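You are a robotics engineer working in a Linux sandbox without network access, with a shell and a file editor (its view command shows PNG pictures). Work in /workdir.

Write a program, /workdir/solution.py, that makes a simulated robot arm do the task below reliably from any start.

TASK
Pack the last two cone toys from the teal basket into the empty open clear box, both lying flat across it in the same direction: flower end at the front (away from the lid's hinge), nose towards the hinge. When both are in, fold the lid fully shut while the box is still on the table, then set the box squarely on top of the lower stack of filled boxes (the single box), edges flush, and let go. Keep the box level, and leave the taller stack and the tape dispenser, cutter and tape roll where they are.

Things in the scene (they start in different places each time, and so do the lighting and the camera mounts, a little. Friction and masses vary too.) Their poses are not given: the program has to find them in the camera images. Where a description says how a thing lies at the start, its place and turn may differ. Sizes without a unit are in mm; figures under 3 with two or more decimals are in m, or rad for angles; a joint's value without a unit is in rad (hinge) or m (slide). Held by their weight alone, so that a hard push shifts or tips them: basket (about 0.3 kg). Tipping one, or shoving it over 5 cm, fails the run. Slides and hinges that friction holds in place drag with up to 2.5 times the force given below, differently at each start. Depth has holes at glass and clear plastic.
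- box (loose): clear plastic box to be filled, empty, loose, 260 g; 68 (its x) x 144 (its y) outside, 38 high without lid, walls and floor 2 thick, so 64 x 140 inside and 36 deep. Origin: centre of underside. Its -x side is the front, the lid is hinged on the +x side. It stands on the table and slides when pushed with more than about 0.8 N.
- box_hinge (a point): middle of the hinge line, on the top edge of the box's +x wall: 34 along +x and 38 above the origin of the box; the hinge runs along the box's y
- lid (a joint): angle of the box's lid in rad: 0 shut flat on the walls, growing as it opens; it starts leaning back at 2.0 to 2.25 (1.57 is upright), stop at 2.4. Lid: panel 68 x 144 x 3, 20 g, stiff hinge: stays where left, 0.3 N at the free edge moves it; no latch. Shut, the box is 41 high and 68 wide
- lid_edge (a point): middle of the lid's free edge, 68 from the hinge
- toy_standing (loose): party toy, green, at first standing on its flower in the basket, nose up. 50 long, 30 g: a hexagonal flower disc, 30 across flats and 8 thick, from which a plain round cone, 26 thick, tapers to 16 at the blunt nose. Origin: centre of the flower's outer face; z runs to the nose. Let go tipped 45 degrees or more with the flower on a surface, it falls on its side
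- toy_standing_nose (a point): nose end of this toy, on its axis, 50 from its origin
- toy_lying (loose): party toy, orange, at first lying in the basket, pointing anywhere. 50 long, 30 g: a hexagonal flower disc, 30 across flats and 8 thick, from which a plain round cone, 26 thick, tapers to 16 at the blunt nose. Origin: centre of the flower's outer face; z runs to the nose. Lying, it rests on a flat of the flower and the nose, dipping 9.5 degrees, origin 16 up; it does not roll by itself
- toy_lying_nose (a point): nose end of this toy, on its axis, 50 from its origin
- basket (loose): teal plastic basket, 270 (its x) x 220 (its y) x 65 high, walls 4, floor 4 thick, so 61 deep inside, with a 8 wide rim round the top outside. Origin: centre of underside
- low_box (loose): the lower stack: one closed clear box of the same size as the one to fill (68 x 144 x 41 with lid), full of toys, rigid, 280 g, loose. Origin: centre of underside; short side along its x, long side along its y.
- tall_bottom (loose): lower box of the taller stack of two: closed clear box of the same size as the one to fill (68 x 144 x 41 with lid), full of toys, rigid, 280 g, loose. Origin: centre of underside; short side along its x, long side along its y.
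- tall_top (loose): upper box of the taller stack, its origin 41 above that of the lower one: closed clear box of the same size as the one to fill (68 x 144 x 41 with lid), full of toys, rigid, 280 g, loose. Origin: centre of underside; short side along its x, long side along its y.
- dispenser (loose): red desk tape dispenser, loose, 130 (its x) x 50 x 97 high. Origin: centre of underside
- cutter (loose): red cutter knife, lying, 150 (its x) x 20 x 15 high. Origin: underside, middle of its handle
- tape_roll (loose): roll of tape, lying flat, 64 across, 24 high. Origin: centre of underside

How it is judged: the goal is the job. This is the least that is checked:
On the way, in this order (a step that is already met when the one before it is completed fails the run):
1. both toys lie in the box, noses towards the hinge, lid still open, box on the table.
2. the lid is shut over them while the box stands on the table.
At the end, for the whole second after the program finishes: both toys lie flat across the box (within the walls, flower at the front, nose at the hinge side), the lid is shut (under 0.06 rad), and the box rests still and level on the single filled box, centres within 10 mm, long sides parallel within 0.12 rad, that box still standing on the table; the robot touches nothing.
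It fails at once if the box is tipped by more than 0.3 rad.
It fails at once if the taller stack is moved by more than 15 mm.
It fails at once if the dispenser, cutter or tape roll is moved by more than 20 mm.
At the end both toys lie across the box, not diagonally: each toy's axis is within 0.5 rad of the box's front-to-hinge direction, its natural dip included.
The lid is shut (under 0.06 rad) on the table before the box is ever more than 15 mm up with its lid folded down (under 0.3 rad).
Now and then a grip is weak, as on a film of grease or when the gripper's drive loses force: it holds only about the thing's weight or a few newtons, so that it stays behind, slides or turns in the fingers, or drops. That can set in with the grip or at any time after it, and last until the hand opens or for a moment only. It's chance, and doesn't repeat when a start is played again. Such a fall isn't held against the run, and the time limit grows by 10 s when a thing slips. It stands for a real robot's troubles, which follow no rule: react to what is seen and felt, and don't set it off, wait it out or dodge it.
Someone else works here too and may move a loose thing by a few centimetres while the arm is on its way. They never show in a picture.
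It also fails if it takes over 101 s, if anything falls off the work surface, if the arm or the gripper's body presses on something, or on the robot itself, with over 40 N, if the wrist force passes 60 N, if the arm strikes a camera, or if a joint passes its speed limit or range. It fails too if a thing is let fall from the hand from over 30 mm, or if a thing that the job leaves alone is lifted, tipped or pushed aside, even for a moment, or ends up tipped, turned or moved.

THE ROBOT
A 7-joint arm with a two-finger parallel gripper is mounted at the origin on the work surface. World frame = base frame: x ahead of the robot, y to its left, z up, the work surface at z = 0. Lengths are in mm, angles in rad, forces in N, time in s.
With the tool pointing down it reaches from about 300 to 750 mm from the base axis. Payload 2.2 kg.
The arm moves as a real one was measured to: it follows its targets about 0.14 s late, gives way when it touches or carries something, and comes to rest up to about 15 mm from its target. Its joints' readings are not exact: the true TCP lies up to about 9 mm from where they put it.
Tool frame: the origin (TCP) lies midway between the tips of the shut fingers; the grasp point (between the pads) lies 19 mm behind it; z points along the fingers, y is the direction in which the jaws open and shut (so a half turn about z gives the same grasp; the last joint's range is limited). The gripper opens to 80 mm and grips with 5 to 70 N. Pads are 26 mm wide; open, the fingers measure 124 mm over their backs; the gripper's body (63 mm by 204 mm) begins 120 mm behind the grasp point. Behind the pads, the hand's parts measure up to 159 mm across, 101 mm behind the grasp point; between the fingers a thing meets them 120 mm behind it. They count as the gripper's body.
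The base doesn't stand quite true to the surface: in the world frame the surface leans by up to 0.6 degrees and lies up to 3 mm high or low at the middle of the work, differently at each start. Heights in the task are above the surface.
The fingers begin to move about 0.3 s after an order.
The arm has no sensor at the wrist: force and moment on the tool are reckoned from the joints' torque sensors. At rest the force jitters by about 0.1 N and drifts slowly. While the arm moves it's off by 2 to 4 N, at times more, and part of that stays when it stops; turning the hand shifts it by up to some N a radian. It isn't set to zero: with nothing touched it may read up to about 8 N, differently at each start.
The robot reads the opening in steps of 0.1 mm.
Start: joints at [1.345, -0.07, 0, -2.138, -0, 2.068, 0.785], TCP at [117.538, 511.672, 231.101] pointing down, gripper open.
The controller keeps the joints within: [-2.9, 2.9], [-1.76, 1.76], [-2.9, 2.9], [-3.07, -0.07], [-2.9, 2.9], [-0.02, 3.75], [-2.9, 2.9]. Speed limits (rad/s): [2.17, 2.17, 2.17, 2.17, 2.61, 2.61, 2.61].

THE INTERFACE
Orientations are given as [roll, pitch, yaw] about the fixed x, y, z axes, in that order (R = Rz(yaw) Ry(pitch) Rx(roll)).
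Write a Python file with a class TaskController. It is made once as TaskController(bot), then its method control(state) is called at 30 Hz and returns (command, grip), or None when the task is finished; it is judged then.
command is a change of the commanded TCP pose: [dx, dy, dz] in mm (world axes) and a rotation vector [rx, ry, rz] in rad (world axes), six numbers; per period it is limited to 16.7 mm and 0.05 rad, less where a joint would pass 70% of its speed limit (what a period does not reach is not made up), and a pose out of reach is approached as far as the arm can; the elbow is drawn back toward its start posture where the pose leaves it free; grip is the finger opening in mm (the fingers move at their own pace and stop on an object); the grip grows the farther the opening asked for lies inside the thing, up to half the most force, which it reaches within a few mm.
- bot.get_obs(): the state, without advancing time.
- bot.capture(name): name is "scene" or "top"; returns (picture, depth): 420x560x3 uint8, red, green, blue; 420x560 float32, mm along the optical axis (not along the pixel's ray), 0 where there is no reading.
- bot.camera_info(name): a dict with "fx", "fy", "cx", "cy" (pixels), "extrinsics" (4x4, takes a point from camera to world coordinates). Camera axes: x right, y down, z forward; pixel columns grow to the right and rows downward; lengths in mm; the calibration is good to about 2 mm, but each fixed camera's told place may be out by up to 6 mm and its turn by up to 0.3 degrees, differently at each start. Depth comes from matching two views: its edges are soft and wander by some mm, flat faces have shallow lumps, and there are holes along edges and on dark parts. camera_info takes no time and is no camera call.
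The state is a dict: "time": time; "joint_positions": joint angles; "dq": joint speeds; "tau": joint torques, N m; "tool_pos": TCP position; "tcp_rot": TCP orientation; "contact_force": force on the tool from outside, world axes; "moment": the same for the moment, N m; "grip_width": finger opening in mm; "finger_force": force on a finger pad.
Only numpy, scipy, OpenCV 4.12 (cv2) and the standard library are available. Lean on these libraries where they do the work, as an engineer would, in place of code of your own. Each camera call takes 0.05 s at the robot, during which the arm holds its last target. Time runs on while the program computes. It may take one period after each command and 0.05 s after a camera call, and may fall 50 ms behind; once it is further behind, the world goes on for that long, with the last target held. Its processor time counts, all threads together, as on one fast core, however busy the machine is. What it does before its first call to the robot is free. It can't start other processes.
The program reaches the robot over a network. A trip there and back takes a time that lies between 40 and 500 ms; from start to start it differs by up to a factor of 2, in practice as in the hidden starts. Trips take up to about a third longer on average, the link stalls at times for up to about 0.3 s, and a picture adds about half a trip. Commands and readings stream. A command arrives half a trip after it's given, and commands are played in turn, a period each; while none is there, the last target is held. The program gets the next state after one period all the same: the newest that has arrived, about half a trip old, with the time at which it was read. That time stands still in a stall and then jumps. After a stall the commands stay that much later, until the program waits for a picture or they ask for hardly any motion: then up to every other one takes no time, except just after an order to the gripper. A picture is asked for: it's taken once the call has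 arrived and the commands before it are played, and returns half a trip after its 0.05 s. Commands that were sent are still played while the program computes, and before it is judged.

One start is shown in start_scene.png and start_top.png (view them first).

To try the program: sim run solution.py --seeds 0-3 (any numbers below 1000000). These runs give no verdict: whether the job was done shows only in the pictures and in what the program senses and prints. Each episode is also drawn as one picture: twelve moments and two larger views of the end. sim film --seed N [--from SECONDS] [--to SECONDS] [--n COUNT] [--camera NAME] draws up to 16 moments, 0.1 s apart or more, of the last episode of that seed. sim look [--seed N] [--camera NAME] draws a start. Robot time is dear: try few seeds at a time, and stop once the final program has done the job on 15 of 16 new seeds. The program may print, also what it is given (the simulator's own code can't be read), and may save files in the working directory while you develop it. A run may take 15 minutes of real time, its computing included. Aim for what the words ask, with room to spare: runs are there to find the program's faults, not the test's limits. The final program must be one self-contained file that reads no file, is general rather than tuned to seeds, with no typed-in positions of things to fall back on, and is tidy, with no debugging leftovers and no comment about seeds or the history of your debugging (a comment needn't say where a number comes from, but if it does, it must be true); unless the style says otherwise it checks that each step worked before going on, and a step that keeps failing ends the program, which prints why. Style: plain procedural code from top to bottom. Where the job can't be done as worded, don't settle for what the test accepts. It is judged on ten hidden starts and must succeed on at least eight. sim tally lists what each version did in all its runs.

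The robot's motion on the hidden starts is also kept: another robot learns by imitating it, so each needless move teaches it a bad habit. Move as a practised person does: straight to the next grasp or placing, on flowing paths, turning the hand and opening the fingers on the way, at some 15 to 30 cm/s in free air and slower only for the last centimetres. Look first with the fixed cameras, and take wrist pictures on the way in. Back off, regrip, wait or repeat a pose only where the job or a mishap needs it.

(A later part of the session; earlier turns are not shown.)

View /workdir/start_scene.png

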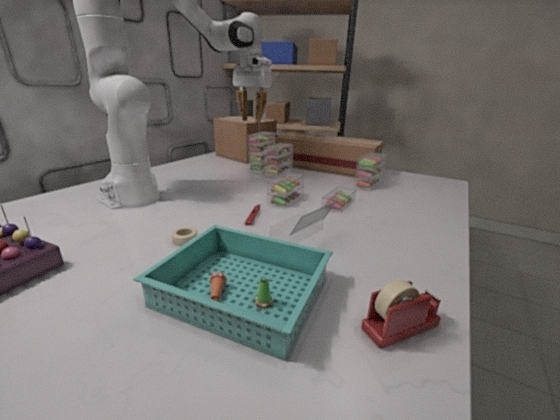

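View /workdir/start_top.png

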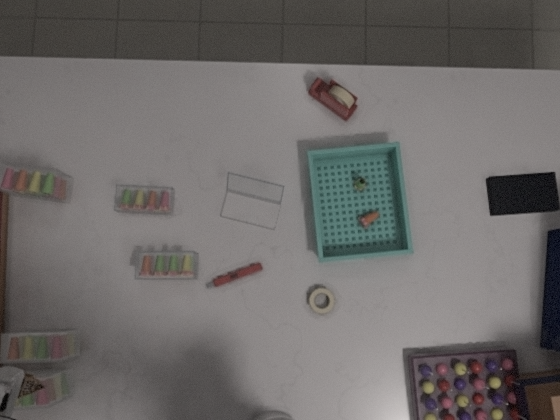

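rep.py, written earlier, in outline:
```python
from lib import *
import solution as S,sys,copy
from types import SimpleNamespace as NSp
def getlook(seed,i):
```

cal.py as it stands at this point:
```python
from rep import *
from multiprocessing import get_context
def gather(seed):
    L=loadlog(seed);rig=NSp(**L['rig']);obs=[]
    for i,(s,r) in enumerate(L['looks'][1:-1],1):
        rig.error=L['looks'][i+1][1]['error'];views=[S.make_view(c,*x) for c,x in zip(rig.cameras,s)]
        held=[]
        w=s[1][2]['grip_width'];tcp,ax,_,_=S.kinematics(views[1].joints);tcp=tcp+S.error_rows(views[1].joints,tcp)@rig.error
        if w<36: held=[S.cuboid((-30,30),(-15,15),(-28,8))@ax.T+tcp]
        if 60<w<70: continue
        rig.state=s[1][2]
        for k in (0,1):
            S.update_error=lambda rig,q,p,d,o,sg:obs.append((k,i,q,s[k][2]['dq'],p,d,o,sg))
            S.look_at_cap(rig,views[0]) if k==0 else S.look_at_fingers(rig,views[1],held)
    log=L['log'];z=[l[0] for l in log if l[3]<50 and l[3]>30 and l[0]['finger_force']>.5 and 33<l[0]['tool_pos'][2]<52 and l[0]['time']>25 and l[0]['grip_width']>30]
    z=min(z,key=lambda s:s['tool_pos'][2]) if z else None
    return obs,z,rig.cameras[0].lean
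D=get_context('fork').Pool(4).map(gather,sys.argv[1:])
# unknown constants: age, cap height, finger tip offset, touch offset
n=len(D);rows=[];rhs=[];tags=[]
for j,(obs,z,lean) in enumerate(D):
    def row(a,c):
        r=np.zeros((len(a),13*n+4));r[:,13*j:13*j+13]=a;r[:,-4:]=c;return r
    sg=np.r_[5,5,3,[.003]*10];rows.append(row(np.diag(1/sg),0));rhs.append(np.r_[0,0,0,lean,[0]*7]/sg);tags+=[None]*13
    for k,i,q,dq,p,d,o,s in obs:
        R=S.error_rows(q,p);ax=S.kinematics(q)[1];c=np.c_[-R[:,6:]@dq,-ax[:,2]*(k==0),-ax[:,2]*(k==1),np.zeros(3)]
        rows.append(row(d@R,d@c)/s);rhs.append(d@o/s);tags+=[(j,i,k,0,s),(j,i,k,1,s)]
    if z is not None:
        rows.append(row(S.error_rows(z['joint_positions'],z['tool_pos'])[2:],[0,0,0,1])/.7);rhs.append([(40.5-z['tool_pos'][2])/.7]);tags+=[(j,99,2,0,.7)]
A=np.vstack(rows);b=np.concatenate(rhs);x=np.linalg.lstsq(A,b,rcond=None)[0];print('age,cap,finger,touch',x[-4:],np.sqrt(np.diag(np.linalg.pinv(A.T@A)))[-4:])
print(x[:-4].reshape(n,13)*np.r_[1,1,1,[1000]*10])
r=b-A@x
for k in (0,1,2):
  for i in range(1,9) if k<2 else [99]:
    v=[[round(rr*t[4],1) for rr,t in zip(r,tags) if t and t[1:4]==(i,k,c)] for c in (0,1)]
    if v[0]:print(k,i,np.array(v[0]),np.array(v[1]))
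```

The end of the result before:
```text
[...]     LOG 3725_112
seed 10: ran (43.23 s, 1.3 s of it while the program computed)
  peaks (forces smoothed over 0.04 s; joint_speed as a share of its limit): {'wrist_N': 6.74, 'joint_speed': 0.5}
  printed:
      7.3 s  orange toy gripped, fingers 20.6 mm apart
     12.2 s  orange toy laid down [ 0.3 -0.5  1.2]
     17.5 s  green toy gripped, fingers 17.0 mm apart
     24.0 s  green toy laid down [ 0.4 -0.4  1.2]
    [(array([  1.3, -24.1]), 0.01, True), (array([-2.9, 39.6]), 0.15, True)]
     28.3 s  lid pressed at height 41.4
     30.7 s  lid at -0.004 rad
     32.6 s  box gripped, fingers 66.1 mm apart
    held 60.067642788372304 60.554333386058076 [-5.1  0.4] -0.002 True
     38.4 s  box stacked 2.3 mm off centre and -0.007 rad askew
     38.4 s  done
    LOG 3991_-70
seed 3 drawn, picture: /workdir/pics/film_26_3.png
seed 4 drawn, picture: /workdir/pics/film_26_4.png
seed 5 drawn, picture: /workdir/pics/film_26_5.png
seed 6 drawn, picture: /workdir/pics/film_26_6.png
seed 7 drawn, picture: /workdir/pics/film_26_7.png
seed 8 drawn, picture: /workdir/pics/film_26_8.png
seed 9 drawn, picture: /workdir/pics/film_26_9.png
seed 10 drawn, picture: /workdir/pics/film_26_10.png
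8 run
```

```bash
cd /workdir; python3 - <<'E'
s=open('cal.py').read()
s=s.replace("13*n+4","13*n+7").replace("[:,-4:]","[:,-7:]").replace("np.zeros(3)]\n","np.zeros(3),frames(q)[5][:3,0]*(k==0),frames(q)[5][:3,2]*(k==0),S.sight_axes(cams[j],p)[0]*(k==1)]\n").replace("[0,0,0,1]","[0,0,0,1,0,0,0]").replace("x[-4:]","x[-7:]").replace("[-4:])","[-7:])").replace("x[:-4]","x[:-7]").replace("n=len(D);","cams=[loadlog(a)['rig']['cameras'][1] for a in sys.argv[1:]];n=len(D);")
open('cal.py','w').write(s)
E
OMP_NUM_THREADS=1 python3 cal.py 0 1 2 3 4 5 6 7 8 9 10
cat > fin.py <<'E'
from rep import *
ims=[]
for seed in sys.argv[1:]:
    L=loadlog(seed);rig=NSp(**L['rig']);s=L['looks'][-1][0];views=[S.make_view(c,*x) for c,x in zip(rig.cameras,s)]
    sol=lambda p:[S.stack_solid(p[:3],41)[0],S.stack_solid(p[3:],41)[0]+[0,0,41]]
    p=np.r_[rig.low[:3],rig.box[:3]]
    p,c=S.fit(sol,p,[1,1,.015]*2,S.hole_evidence(views,sol(p),S.stack_solids(rig.stacks),4))
    print(seed,'off',S.local(p[:3],p[3:5]),'skew %.3f'%S.wrap(p[5]-p[2],np.pi),'own',S.local(rig.low,rig.box),'low moved',p[:2]-L['looks'][1][1]['low'][:2],round(c))
    im=np.vstack([crop(x[0][...,::-1],S.project(c,np.r_[p[:2],45]),h,150/h)[30:-30] for c,x,h in zip(rig.cameras,s,(42,30))]);im=np.clip(im*1.3,0,255).astype('u1');cv2.putText(im,seed,(5,22),0,.8,(0,0,255),2);ims.append(im)
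while len(ims)%6: ims.append(ims[0]*0)
cv2.imwrite('v3.png',np.vstack([np.hstack(ims[i:i+6]) for i in range(0,len(ims),6)]))
E
python3 fin.py 0 1 2 3 4 5 6 7 8 9 10; python3 show.py 6 o; python3 rep.py 8:5 8:6 10:5 9:5 6:1 6:4
```

View /workdir/v3.png

View /workdir/v2.png

View /workdir/v.png

```text
age,cap,finger,touch [ 0.02 -6.23 -1.96 -2.    2.03  1.9  -0.79] [0.01 1.58 0.74 0.79 0.78 0.56 0.65]
[[ 4.39  4.08 -1.12 -4.15 -1.18  1.28  2.09  1.02  2.68 -2.43  2.43 -0.73 -0.  ]
 [-6.95  8.7   3.14 -2.05 -9.87  1.96  3.68  1.31  2.52 -1.16  1.28 -2.14 -0.  ]
 [ 2.77  2.03  0.66 -6.68  4.83  2.08  2.48 -0.53  1.83 -1.02  1.75 -0.88  0.  ]
 [-1.19 -0.54  1.45  3.39  8.87  3.56  3.45 -1.9   2.65 -2.9   3.15 -0.96 -0.  ]
 [-1.45  5.04 -1.48 -0.97 -5.94  0.81  1.81  1.61  1.41 -1.12 -0.21 -1.6   0.  ]
 [-1.57  2.63  1.56 -8.63  0.75  0.95  1.48  0.75  1.24 -0.05  0.66 -1.7   0.  ]
 [-2.03  1.65 -1.57 -0.07 -6.78  3.05  3.37  1.37  1.66 -1.31 -1.29 -1.48 -0.  ]
 [-0.31 -0.1  -2.39 -7.33  6.82  3.53  3.52 -0.18  3.25  0.66 -0.92  0.95  0.  ]
 [-1.16 -2.93  0.94  1.71 -5.35  2.84  2.26  1.11  2.48 -0.9  -3.09 -2.01  0.  ]
 [ 5.81  5.07  2.02  7.22 -5.11  0.84  1.84 -0.08  4.63 -3.45  2.67  0.14 -0.  ]
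 [-0.09  4.06 -0.66 -6.32 -7.13  1.49  2.3   0.67  3.28 -1.    0.96 -0.69  0.  ]]
0 1 [-0.1  0.3  0.2 -0.9  0.5  0.4 -0.   0.9  1.1 -0.8  0. ] [-0.   0.1  0.1 -0.5 -0.3  0.1  0.1 -0.2 -0.2 -0.   0.1]
0 2 [-0.   0.2  0.1 -0.2  0.1  0.1  0.1 -0.3 -0.2 -0.2  0. ] [-0.1 -0.1  0.   0.1  0.3 -0.2 -0.2  0.2  0.4  0.1  0.1]
0 3 [0.3] [-0.3]
0 5 [ 0.5 -0.1 -0.3 -0.2  0.2 -0.1 -0.3  0.3 -0.2 -0. ] [ 0.4 -0.4 -0.3  0.9 -0.4 -0.  -0.  -0.5  0.3  0.1]
0 6 [ 0.   0.4 -0.   0.7 -0.2  0.2 -0.5 -0.  -0.8  0.1 -0.1] [-0.1  0.1 -0.   0.2  0.3 -0.2 -0.1  0.1  0.4 -0.  -0. ]
0 7 [-0.  -0.1 -0.1] [-0.4 -0.2  0. ]
0 8 [-0.1 -0.4  0.5  1.5 -0.7 -0.6 -0.7 -0.6  1.8 -0. ] [-0.1  0.1  0.1 -0.5 -0.1  0.1  0.2  0.2 -0.  -0.3]
1 1 [ 1.1  0.1  1.8  1.5  1.   0.7  0.1  1.3 -0.6  0.1  1.4] [-1.1  0.1 -1.1 -0.  -1.2 -0.5  1.2  3.  -0.3  0.6  2.1]
1 2 [-0.9 -0.3 -0.1 -0.3 -0.5] [-4.5 -1.1 -2.   0.3 -3. ]
1 3 [ 2.1  0.1  0.7 -1.3  2.4  2. ] [ 1.3  2.  -0.8 -0.2  3.3  1.2]
1 4 [1.1 0.5 0.6] [-2.5  0.9 -2. ]
1 5 [-0.7 -0.7 -0.3 -0.8 -0.3  0.3 -0.  -0.4  0.3 -0.6] [ 1.2 -2.1  0.5 -0.2  1.   0.5  0.4  0.5  0.6 -0.7]
1 6 [-0.3  1.   0.3 -0.2 -0.3 -0.4 -1.5 -0.4 -0.5 -0.1 -1.1] [-0.8  0.2  0.3 -0.2  2.5  0.4  0.2  0.6  0.4 -1.  -1.6]
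1 7 [-0.3 -0.9 -0.9] [ 0.2 -0.6  1.6]
1 8 [-0.9 -0.2 -0.5 -0.7 -1.  -0.4 -0.8] [ 0.2 -0.4 -0.2  0.3 -1.7 -0.6 -0.5]
2 99 [ 0.3 -0.9 -0.2  0.3 -0.3 -0.3  0.1  0.3  0.6  0.1 -0.1] []
0 off [-0.05 -1.79] skew 0.020 own [ 0.36 -0.65] low moved [0.03 0.  ] 31
1 off [ 1.04 -0.02] skew 0.021 own [1.11 1.65] low moved [ 0.39 -0.18] 44
2 off [-1.8  -1.69] skew 0.005 own [-0.75 -0.57] low moved [0.3  0.26] 35
3 off [-1.69 -3.81] skew 0.032 own [-2.27 -0.69] low moved [-0.3   2.45] 41
4 off [-0.69 -2.51] skew 0.009 own [-0.44 -2.07] low moved [0.88 0.22] 35
5 off [-1.47  0.95] skew 0.005 own [-1.31  0.53] low moved [0.29 0.04] 38
6 off [-0.22 -0.79] skew 0.008 own [-0.4  -0.04] low moved [0.08 0.39] 42
7 off [ 0.26 -0.68] skew 0.010 own [0.53 0.29] low moved [0.46 0.29] 45
8 off [ 0.37 -0.41] skew -0.001 own [ 0.68 -0.61] low moved [0.27 0.28] 34
9 off [-0.07 -1.51] skew 0.027 own [0.85 0.15] low moved [0.46 1.28] 48
10 off [ 0.06 -3.09] skew 0.005 own [ 0.52 -2.24] low moved [0.46 0.55] 36
delay 6
8:5 True [-1.    0.59 -0.   -0.  ]
   orange True (array([  0.54, -28.14]), np.float64(0.0), False)
   green True (array([-8.07, 26.45]), np.float64(2.72), False)
8:6 True [-0.3   0.47  0.01 -0.  ]
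   orange True (array([  1.33, -28.21]), np.float64(-0.0), False)
   green True (array([-5.99, 25.85]), np.float64(2.74), False)
10:5 True [-1.4   1.3   0.02  0.  ]
   orange True (array([  1.34, -24.14]), np.float64(0.01), False)
   green True (array([-2.85, 39.58]), np.float64(0.15), False)
9:5 True [-0.19  0.36  0.    0.  ]
   orange True (array([ -2.66, -27.06]), np.float64(-0.02), False)
   green True (array([-4.87, 30.39]), np.float64(-0.01), False)
6:1 True [ 0.03 -0.24  0.    0.  ]
   orange True (array([-163.42, -280.42]), np.float64(2.38), False)
   green True (array([ -30.5 , -258.52]), np.float64(0.23), True)
6:4 True [-2.89  1.3  -0.03 -0.  ]
   orange True (array([ -2.2 , -26.82]), np.float64(0.02), False)
   green True (array([ -19.04, -258.64]), np.float64(0.26), True)
```

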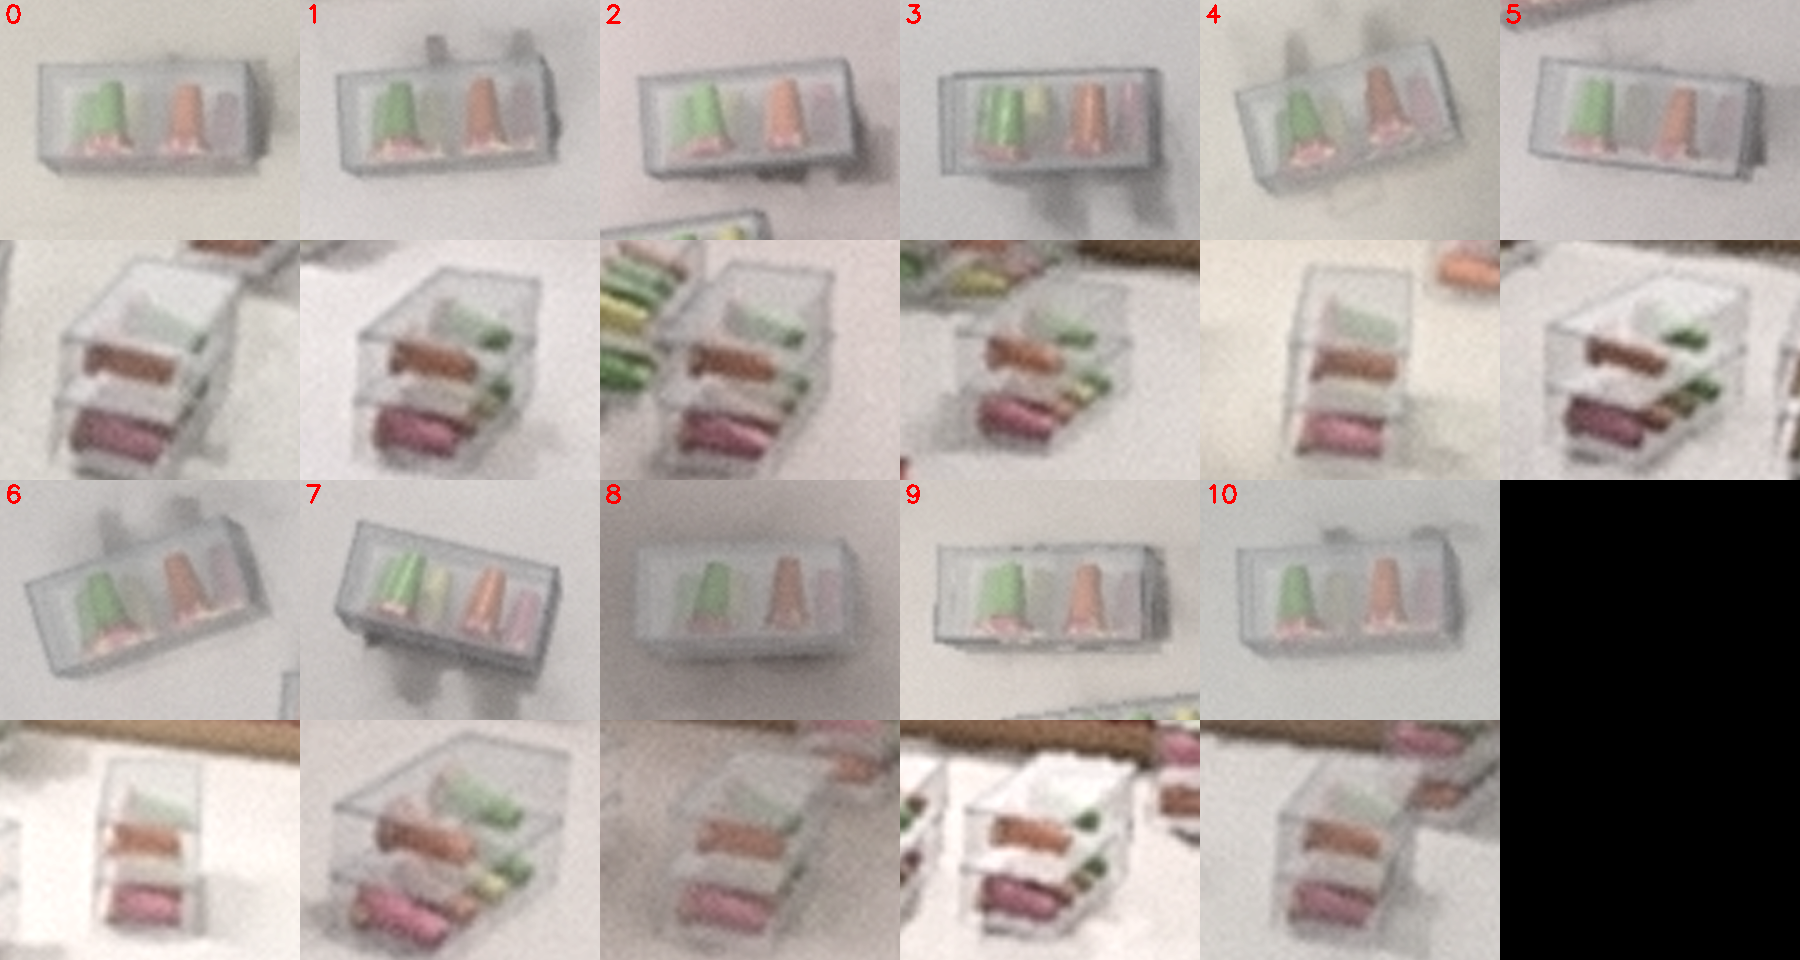

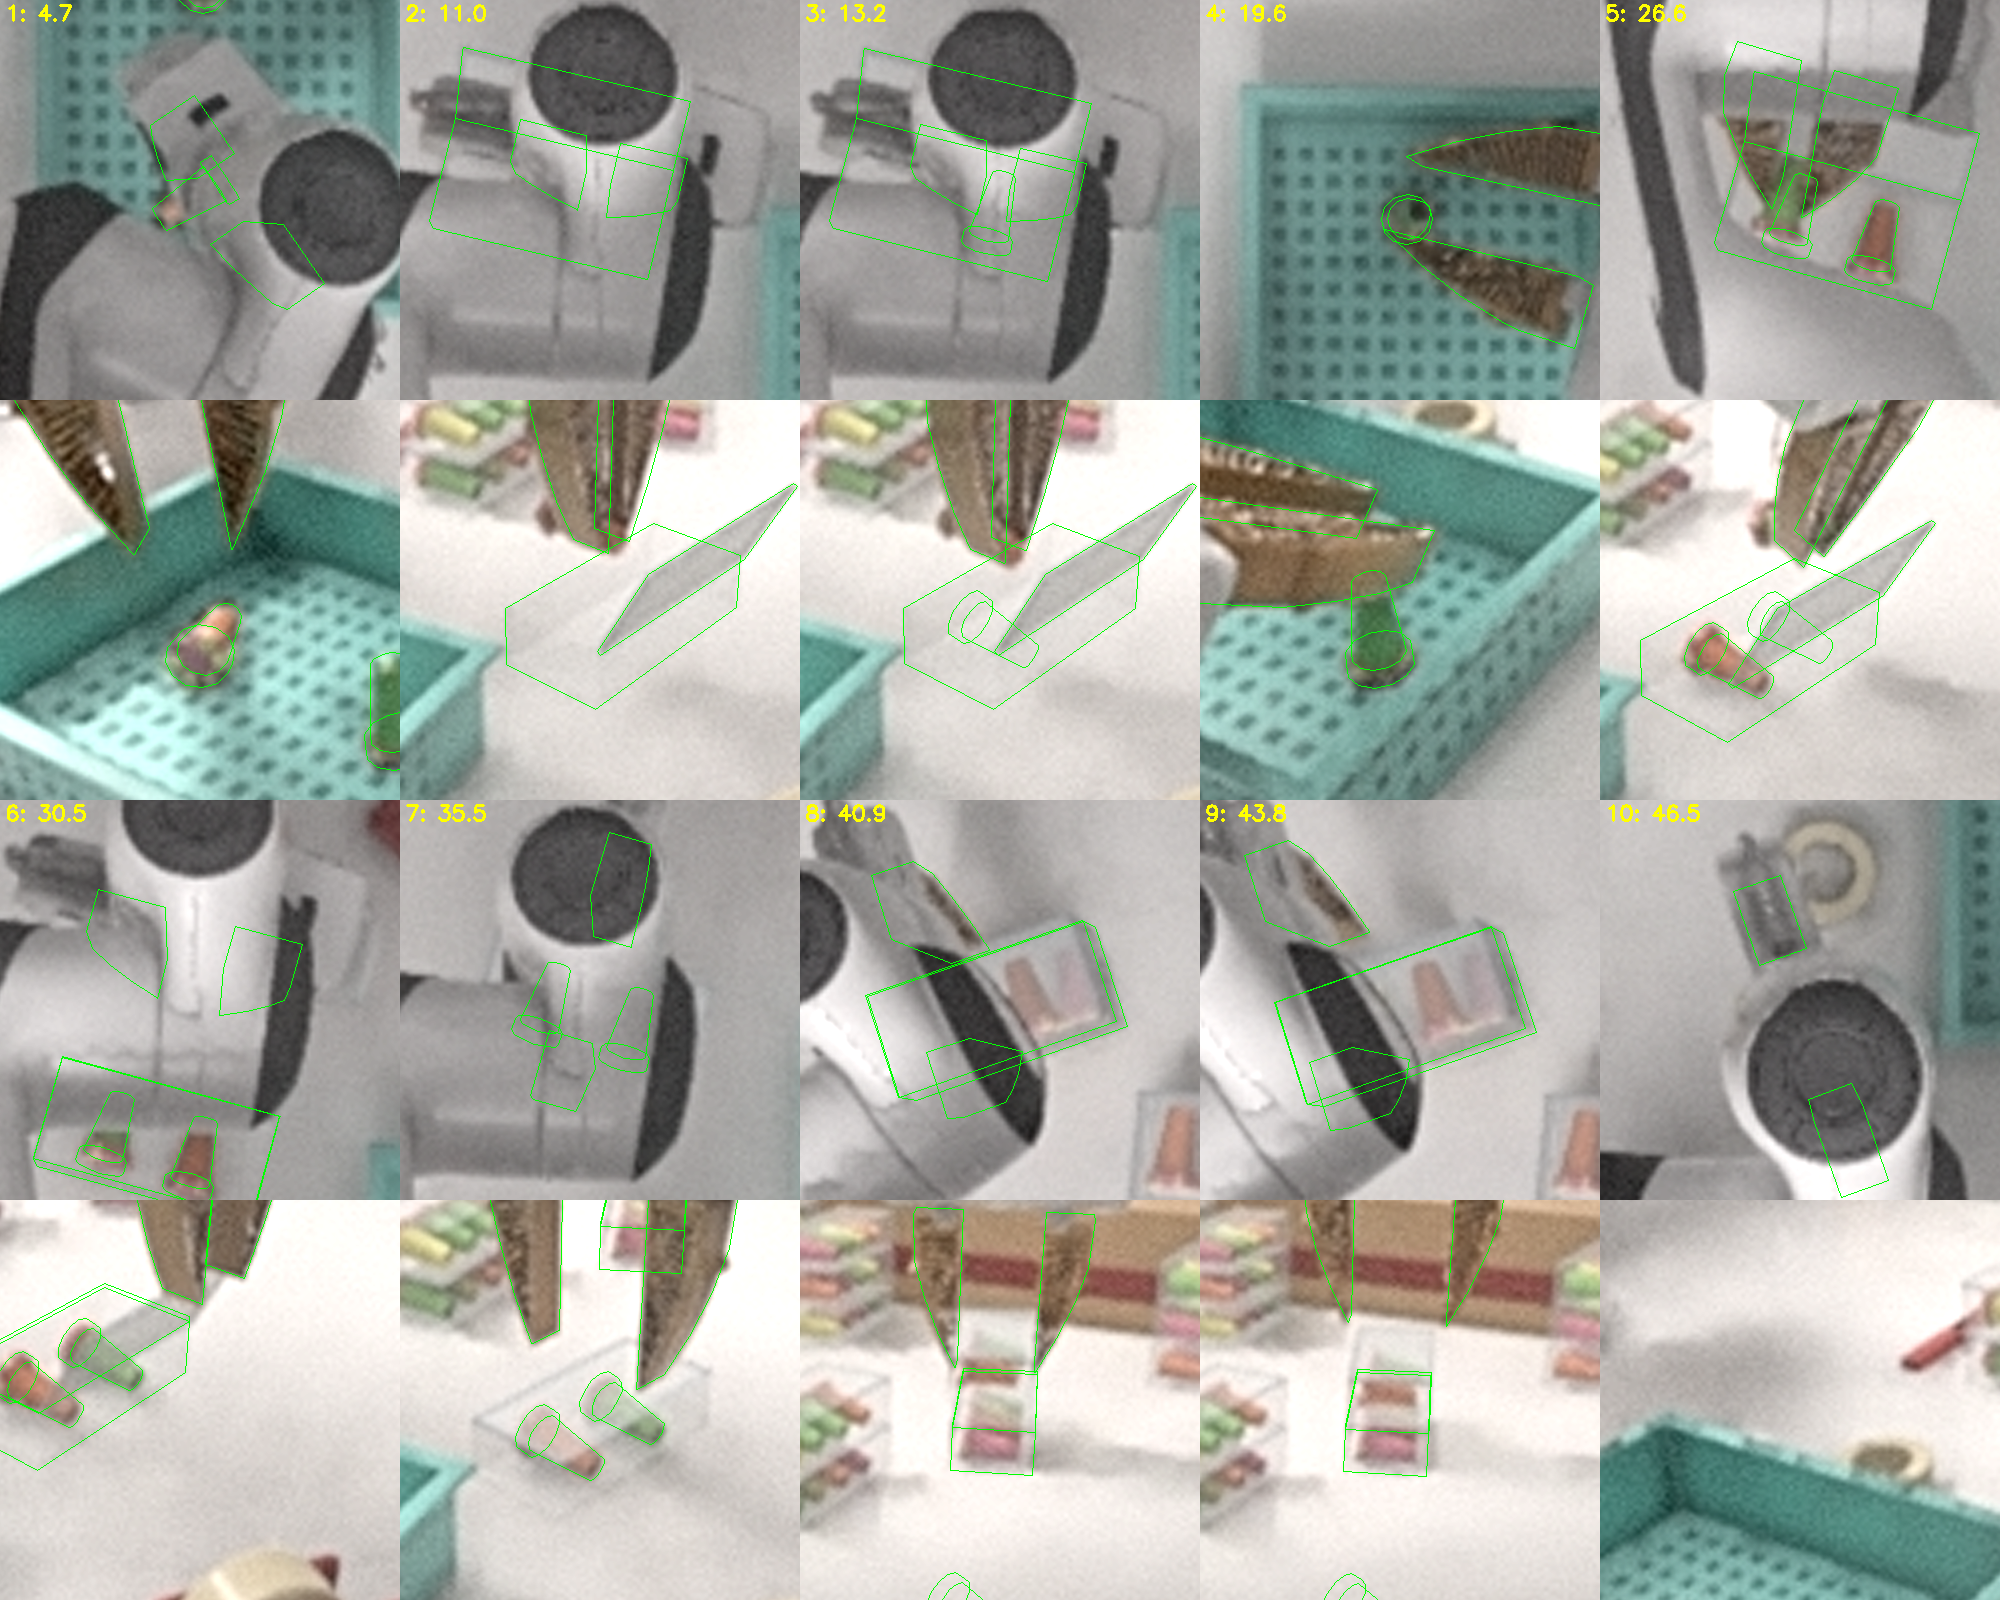

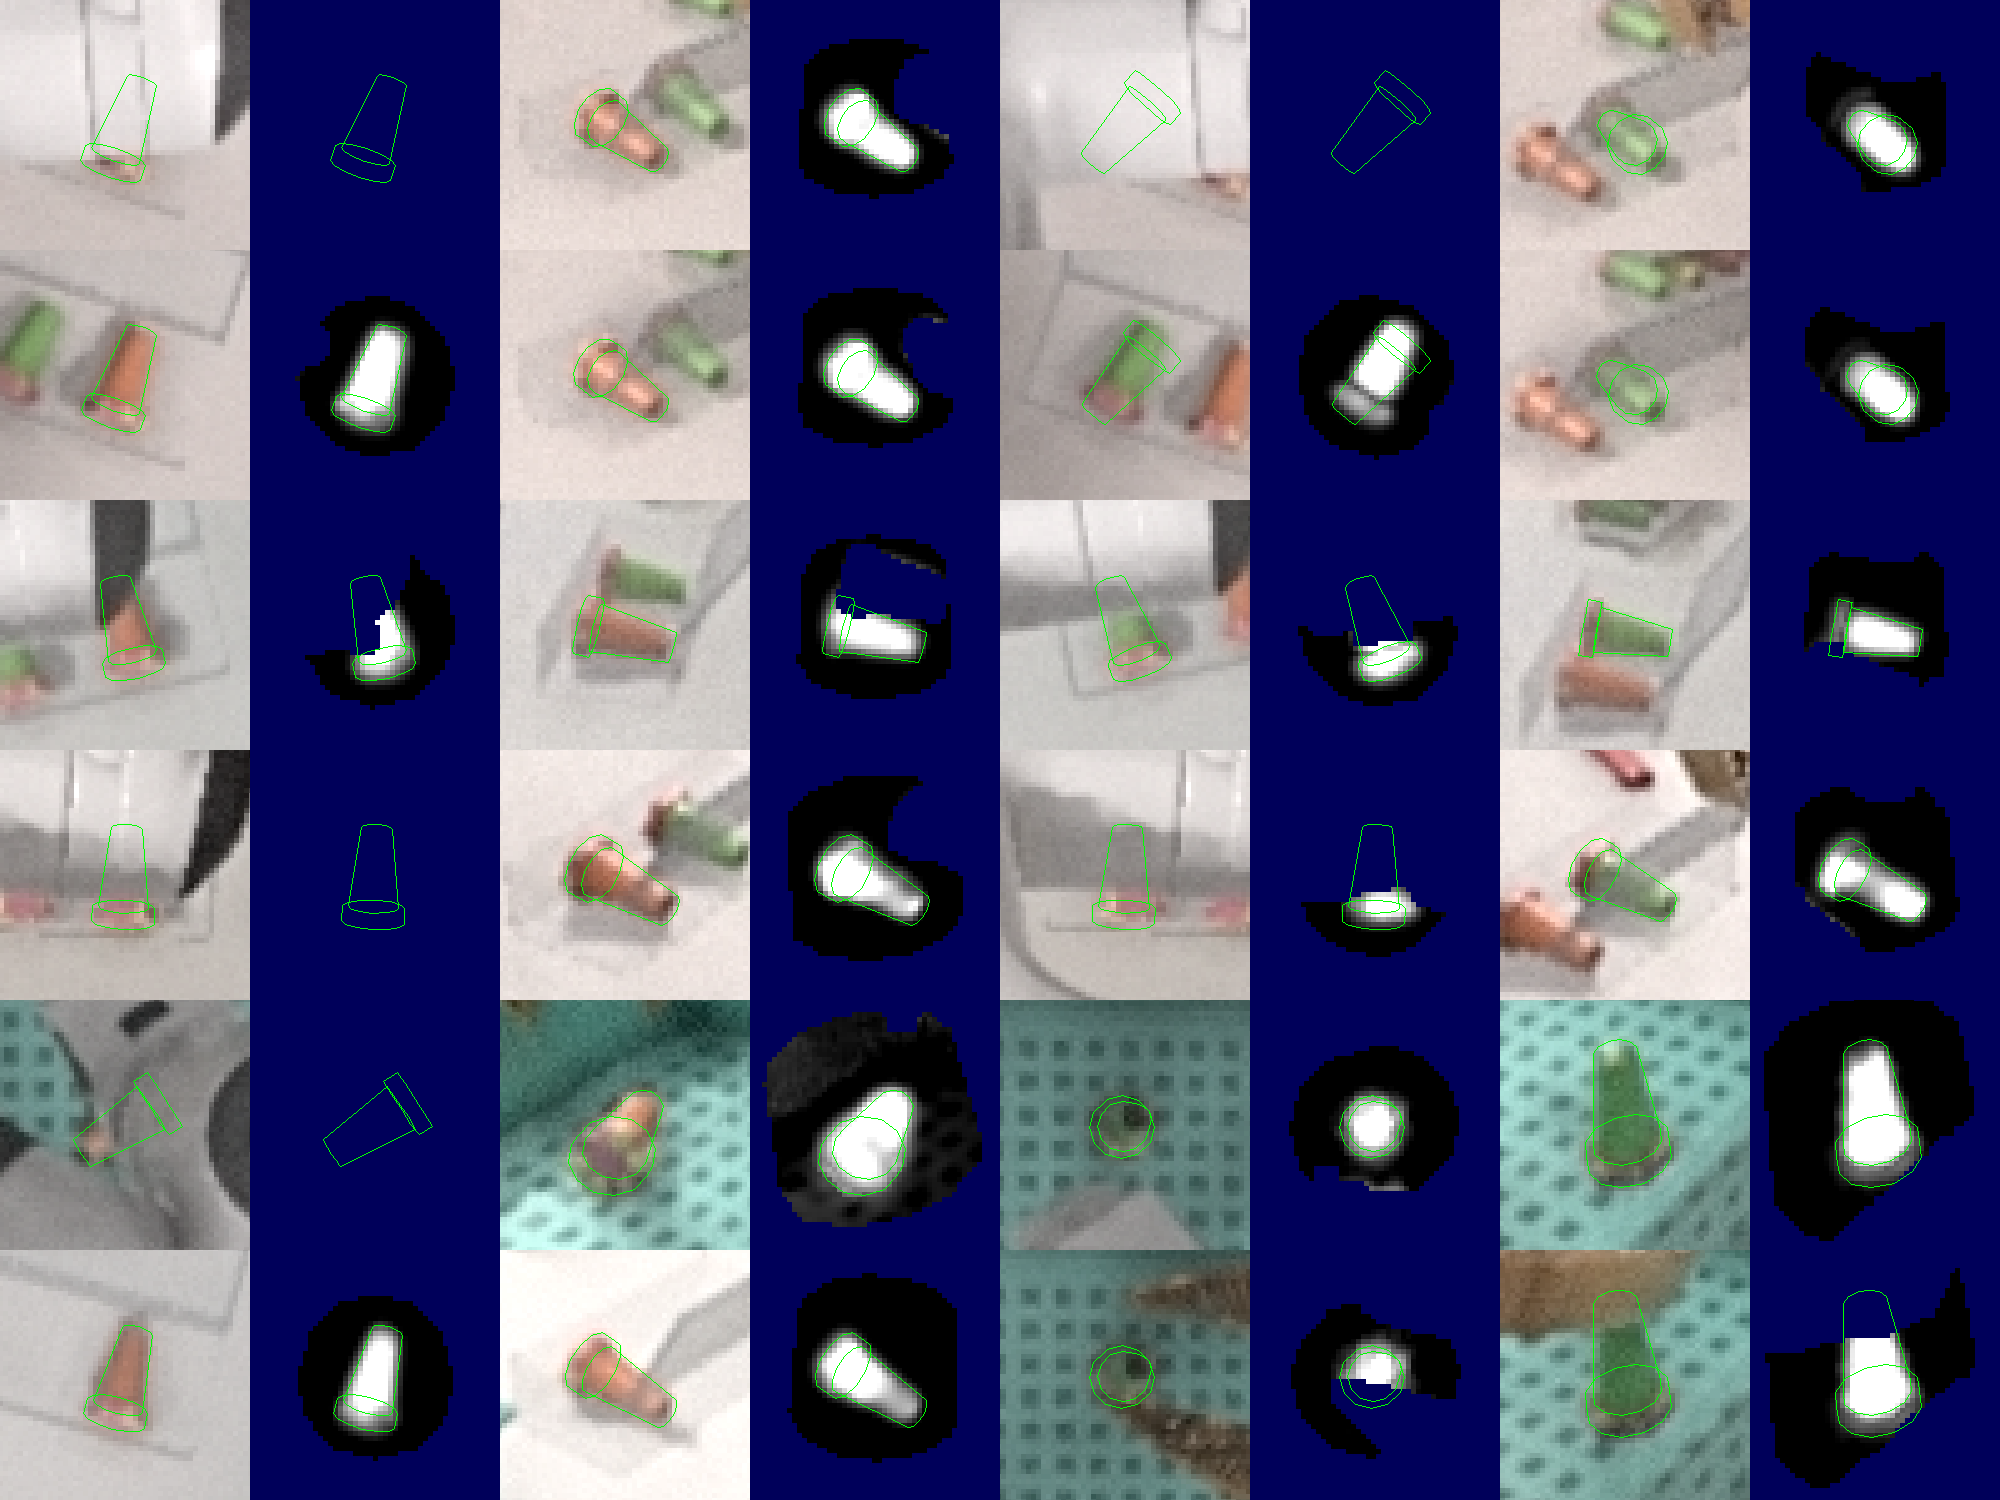

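```bash
cd /workdir; python3 - <<'E'
s=open('cal.py').read()
s=s.replace("        if 60<w<70: continue\n","""        if 60<w<70:
            rig.box=r['box'];rig.low=r['low'];z=S.look_at_shut_box(rig,views,tcp[2]-9);held=S.box_solid(rig.box,z);t0=S.kinematics(views[1].joints)[0]
            obs.append((3,i,views[1].joints,0*t0[0]*np.zeros(7),t0,ax[:,1:2].T,np.r_[rig.box[:2],t0[2]]-t0,.7))
""").replace("tags+=[(j,i,k,0,s),(j,i,k,1,s)]","tags+=[(j,i,k,c,s) for c in range(len(d))]").replace("for k in (0,1,2):","for k in (0,1,2,3):").replace("if k<2 else","if k!=2 else")
s=s.replace("A=np.vstack(rows)","rows.append(np.c_[np.zeros((7,13*n)),np.diag([0,.7,.3,2,0,0,.3])]);rhs.append(np.zeros(7))\nA=np.vstack(rows)")
open('cal.py','w').write(s)
E
OMP_NUM_THREADS=1 python3 cal.py 0 1 2 3 4 5 6 7 8 9 10 | grep -v "^[01] "
python3 - <<'E'
from rep import *
for seed in range(11):
    L=loadlog(seed);a=L['looks'][1][1]['toys'];b=L['looks'][2][1]['toys'];k=4 if seed!=6 else 5;c=L['looks'][k][1]['toys']
    print(seed,S.local(a[0].pose,b[0].pose),round(S.wrap(b[0].pose[2]-a[0].pose[2]),2),c[1].pose[:2]-a[1].pose[:2])
E
```

```text
age,cap,finger,touch [ 0.03 -3.43 -0.09  0.26  2.28  2.05  0.94] [0.01 0.97 0.46 0.39 0.53 0.52 0.45]
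[[ 3.56  3.81 -2.18 -4.4  -0.33  1.06  1.81  2.15  3.15 -3.49  1.95 -1.62 -0.  ]
 [-8.01  8.53  2.14 -2.23 -8.63  1.94  3.63  2.72  3.06 -2.27  1.02 -3.51  0.  ]
 [ 2.15  1.91 -0.49 -7.13  5.25  2.32  2.7   0.25  1.2  -2.1   0.98 -1.06 -0.  ]
 [-2.57 -1.23  1.1   2.94 11.34  4.35  4.11 -0.32  2.87 -5.3   4.34 -1.4  -0.  ]
 [-3.37  4.49 -1.39 -0.26 -2.74  1.67  2.56  4.31  2.64 -3.03  0.57 -3.19  0.  ]
 [-2.86  2.71  0.8  -7.78  2.66  1.19  1.72  2.69  2.01 -1.38  1.52 -2.59 -0.  ]
 [-2.75  1.03 -2.4  -0.82 -6.12  3.37  3.57  2.58  2.07 -2.8  -1.58 -2.43  0.  ]
 [-1.12 -0.2  -3.41 -8.08  7.6   3.71  3.67  1.47  2.93 -0.26 -1.27  0.37  0.  ]
 [-2.45 -3.09 -0.13  1.62 -3.66  2.82  2.21  2.81  2.98 -1.81 -3.61 -2.57  0.  ]
 [ 5.25  4.24  0.99  5.72 -4.03  0.52  1.36  1.38  5.25 -5.58  2.16  0.01  0.  ]
 [-1.67  3.81 -1.19 -5.96 -4.53  1.55  2.3   2.84  4.52 -2.49  1.89 -1.89  0.  ]]
2 99 [ 0.2 -1.  -0.3  0.6 -0.1 -0.2  0.2  0.3  0.7  0.2 -0.1] []
3 7 [-0.1 -0.3 -0.7  1.5 -0.6 -0.1 -0.1  0.6] []
3 8 [0.1] []
0 [ 0.31 -0.63] -0.04 [-1.34  0.61]
1 [ 0.3  -0.08] -0.0 [-0.05  1.25]
2 [-0.79 -0.89] -0.01 [-1.14  0.35]
3 [-2.17 -0.07] 0.01 [-2.2   0.02]
4 [-1.15  0.56] -0.01 [-0.63  2.43]
5 [-0.28 -0.59] 0.03 [-1.6   0.58]
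6 [2.83 0.32] -0.02 [-0.66  1.02]
7 [-0.78 -0.23] -0.02 [-1.01  0.63]
8 [-1.76 -0.92] 0.03 [-1.01  0.31]
9 [0.22 0.38] -0.04 [-0.27 -0.08]
10 [-0.23 -0.08] 0.01 [-2.02  0.79]
```

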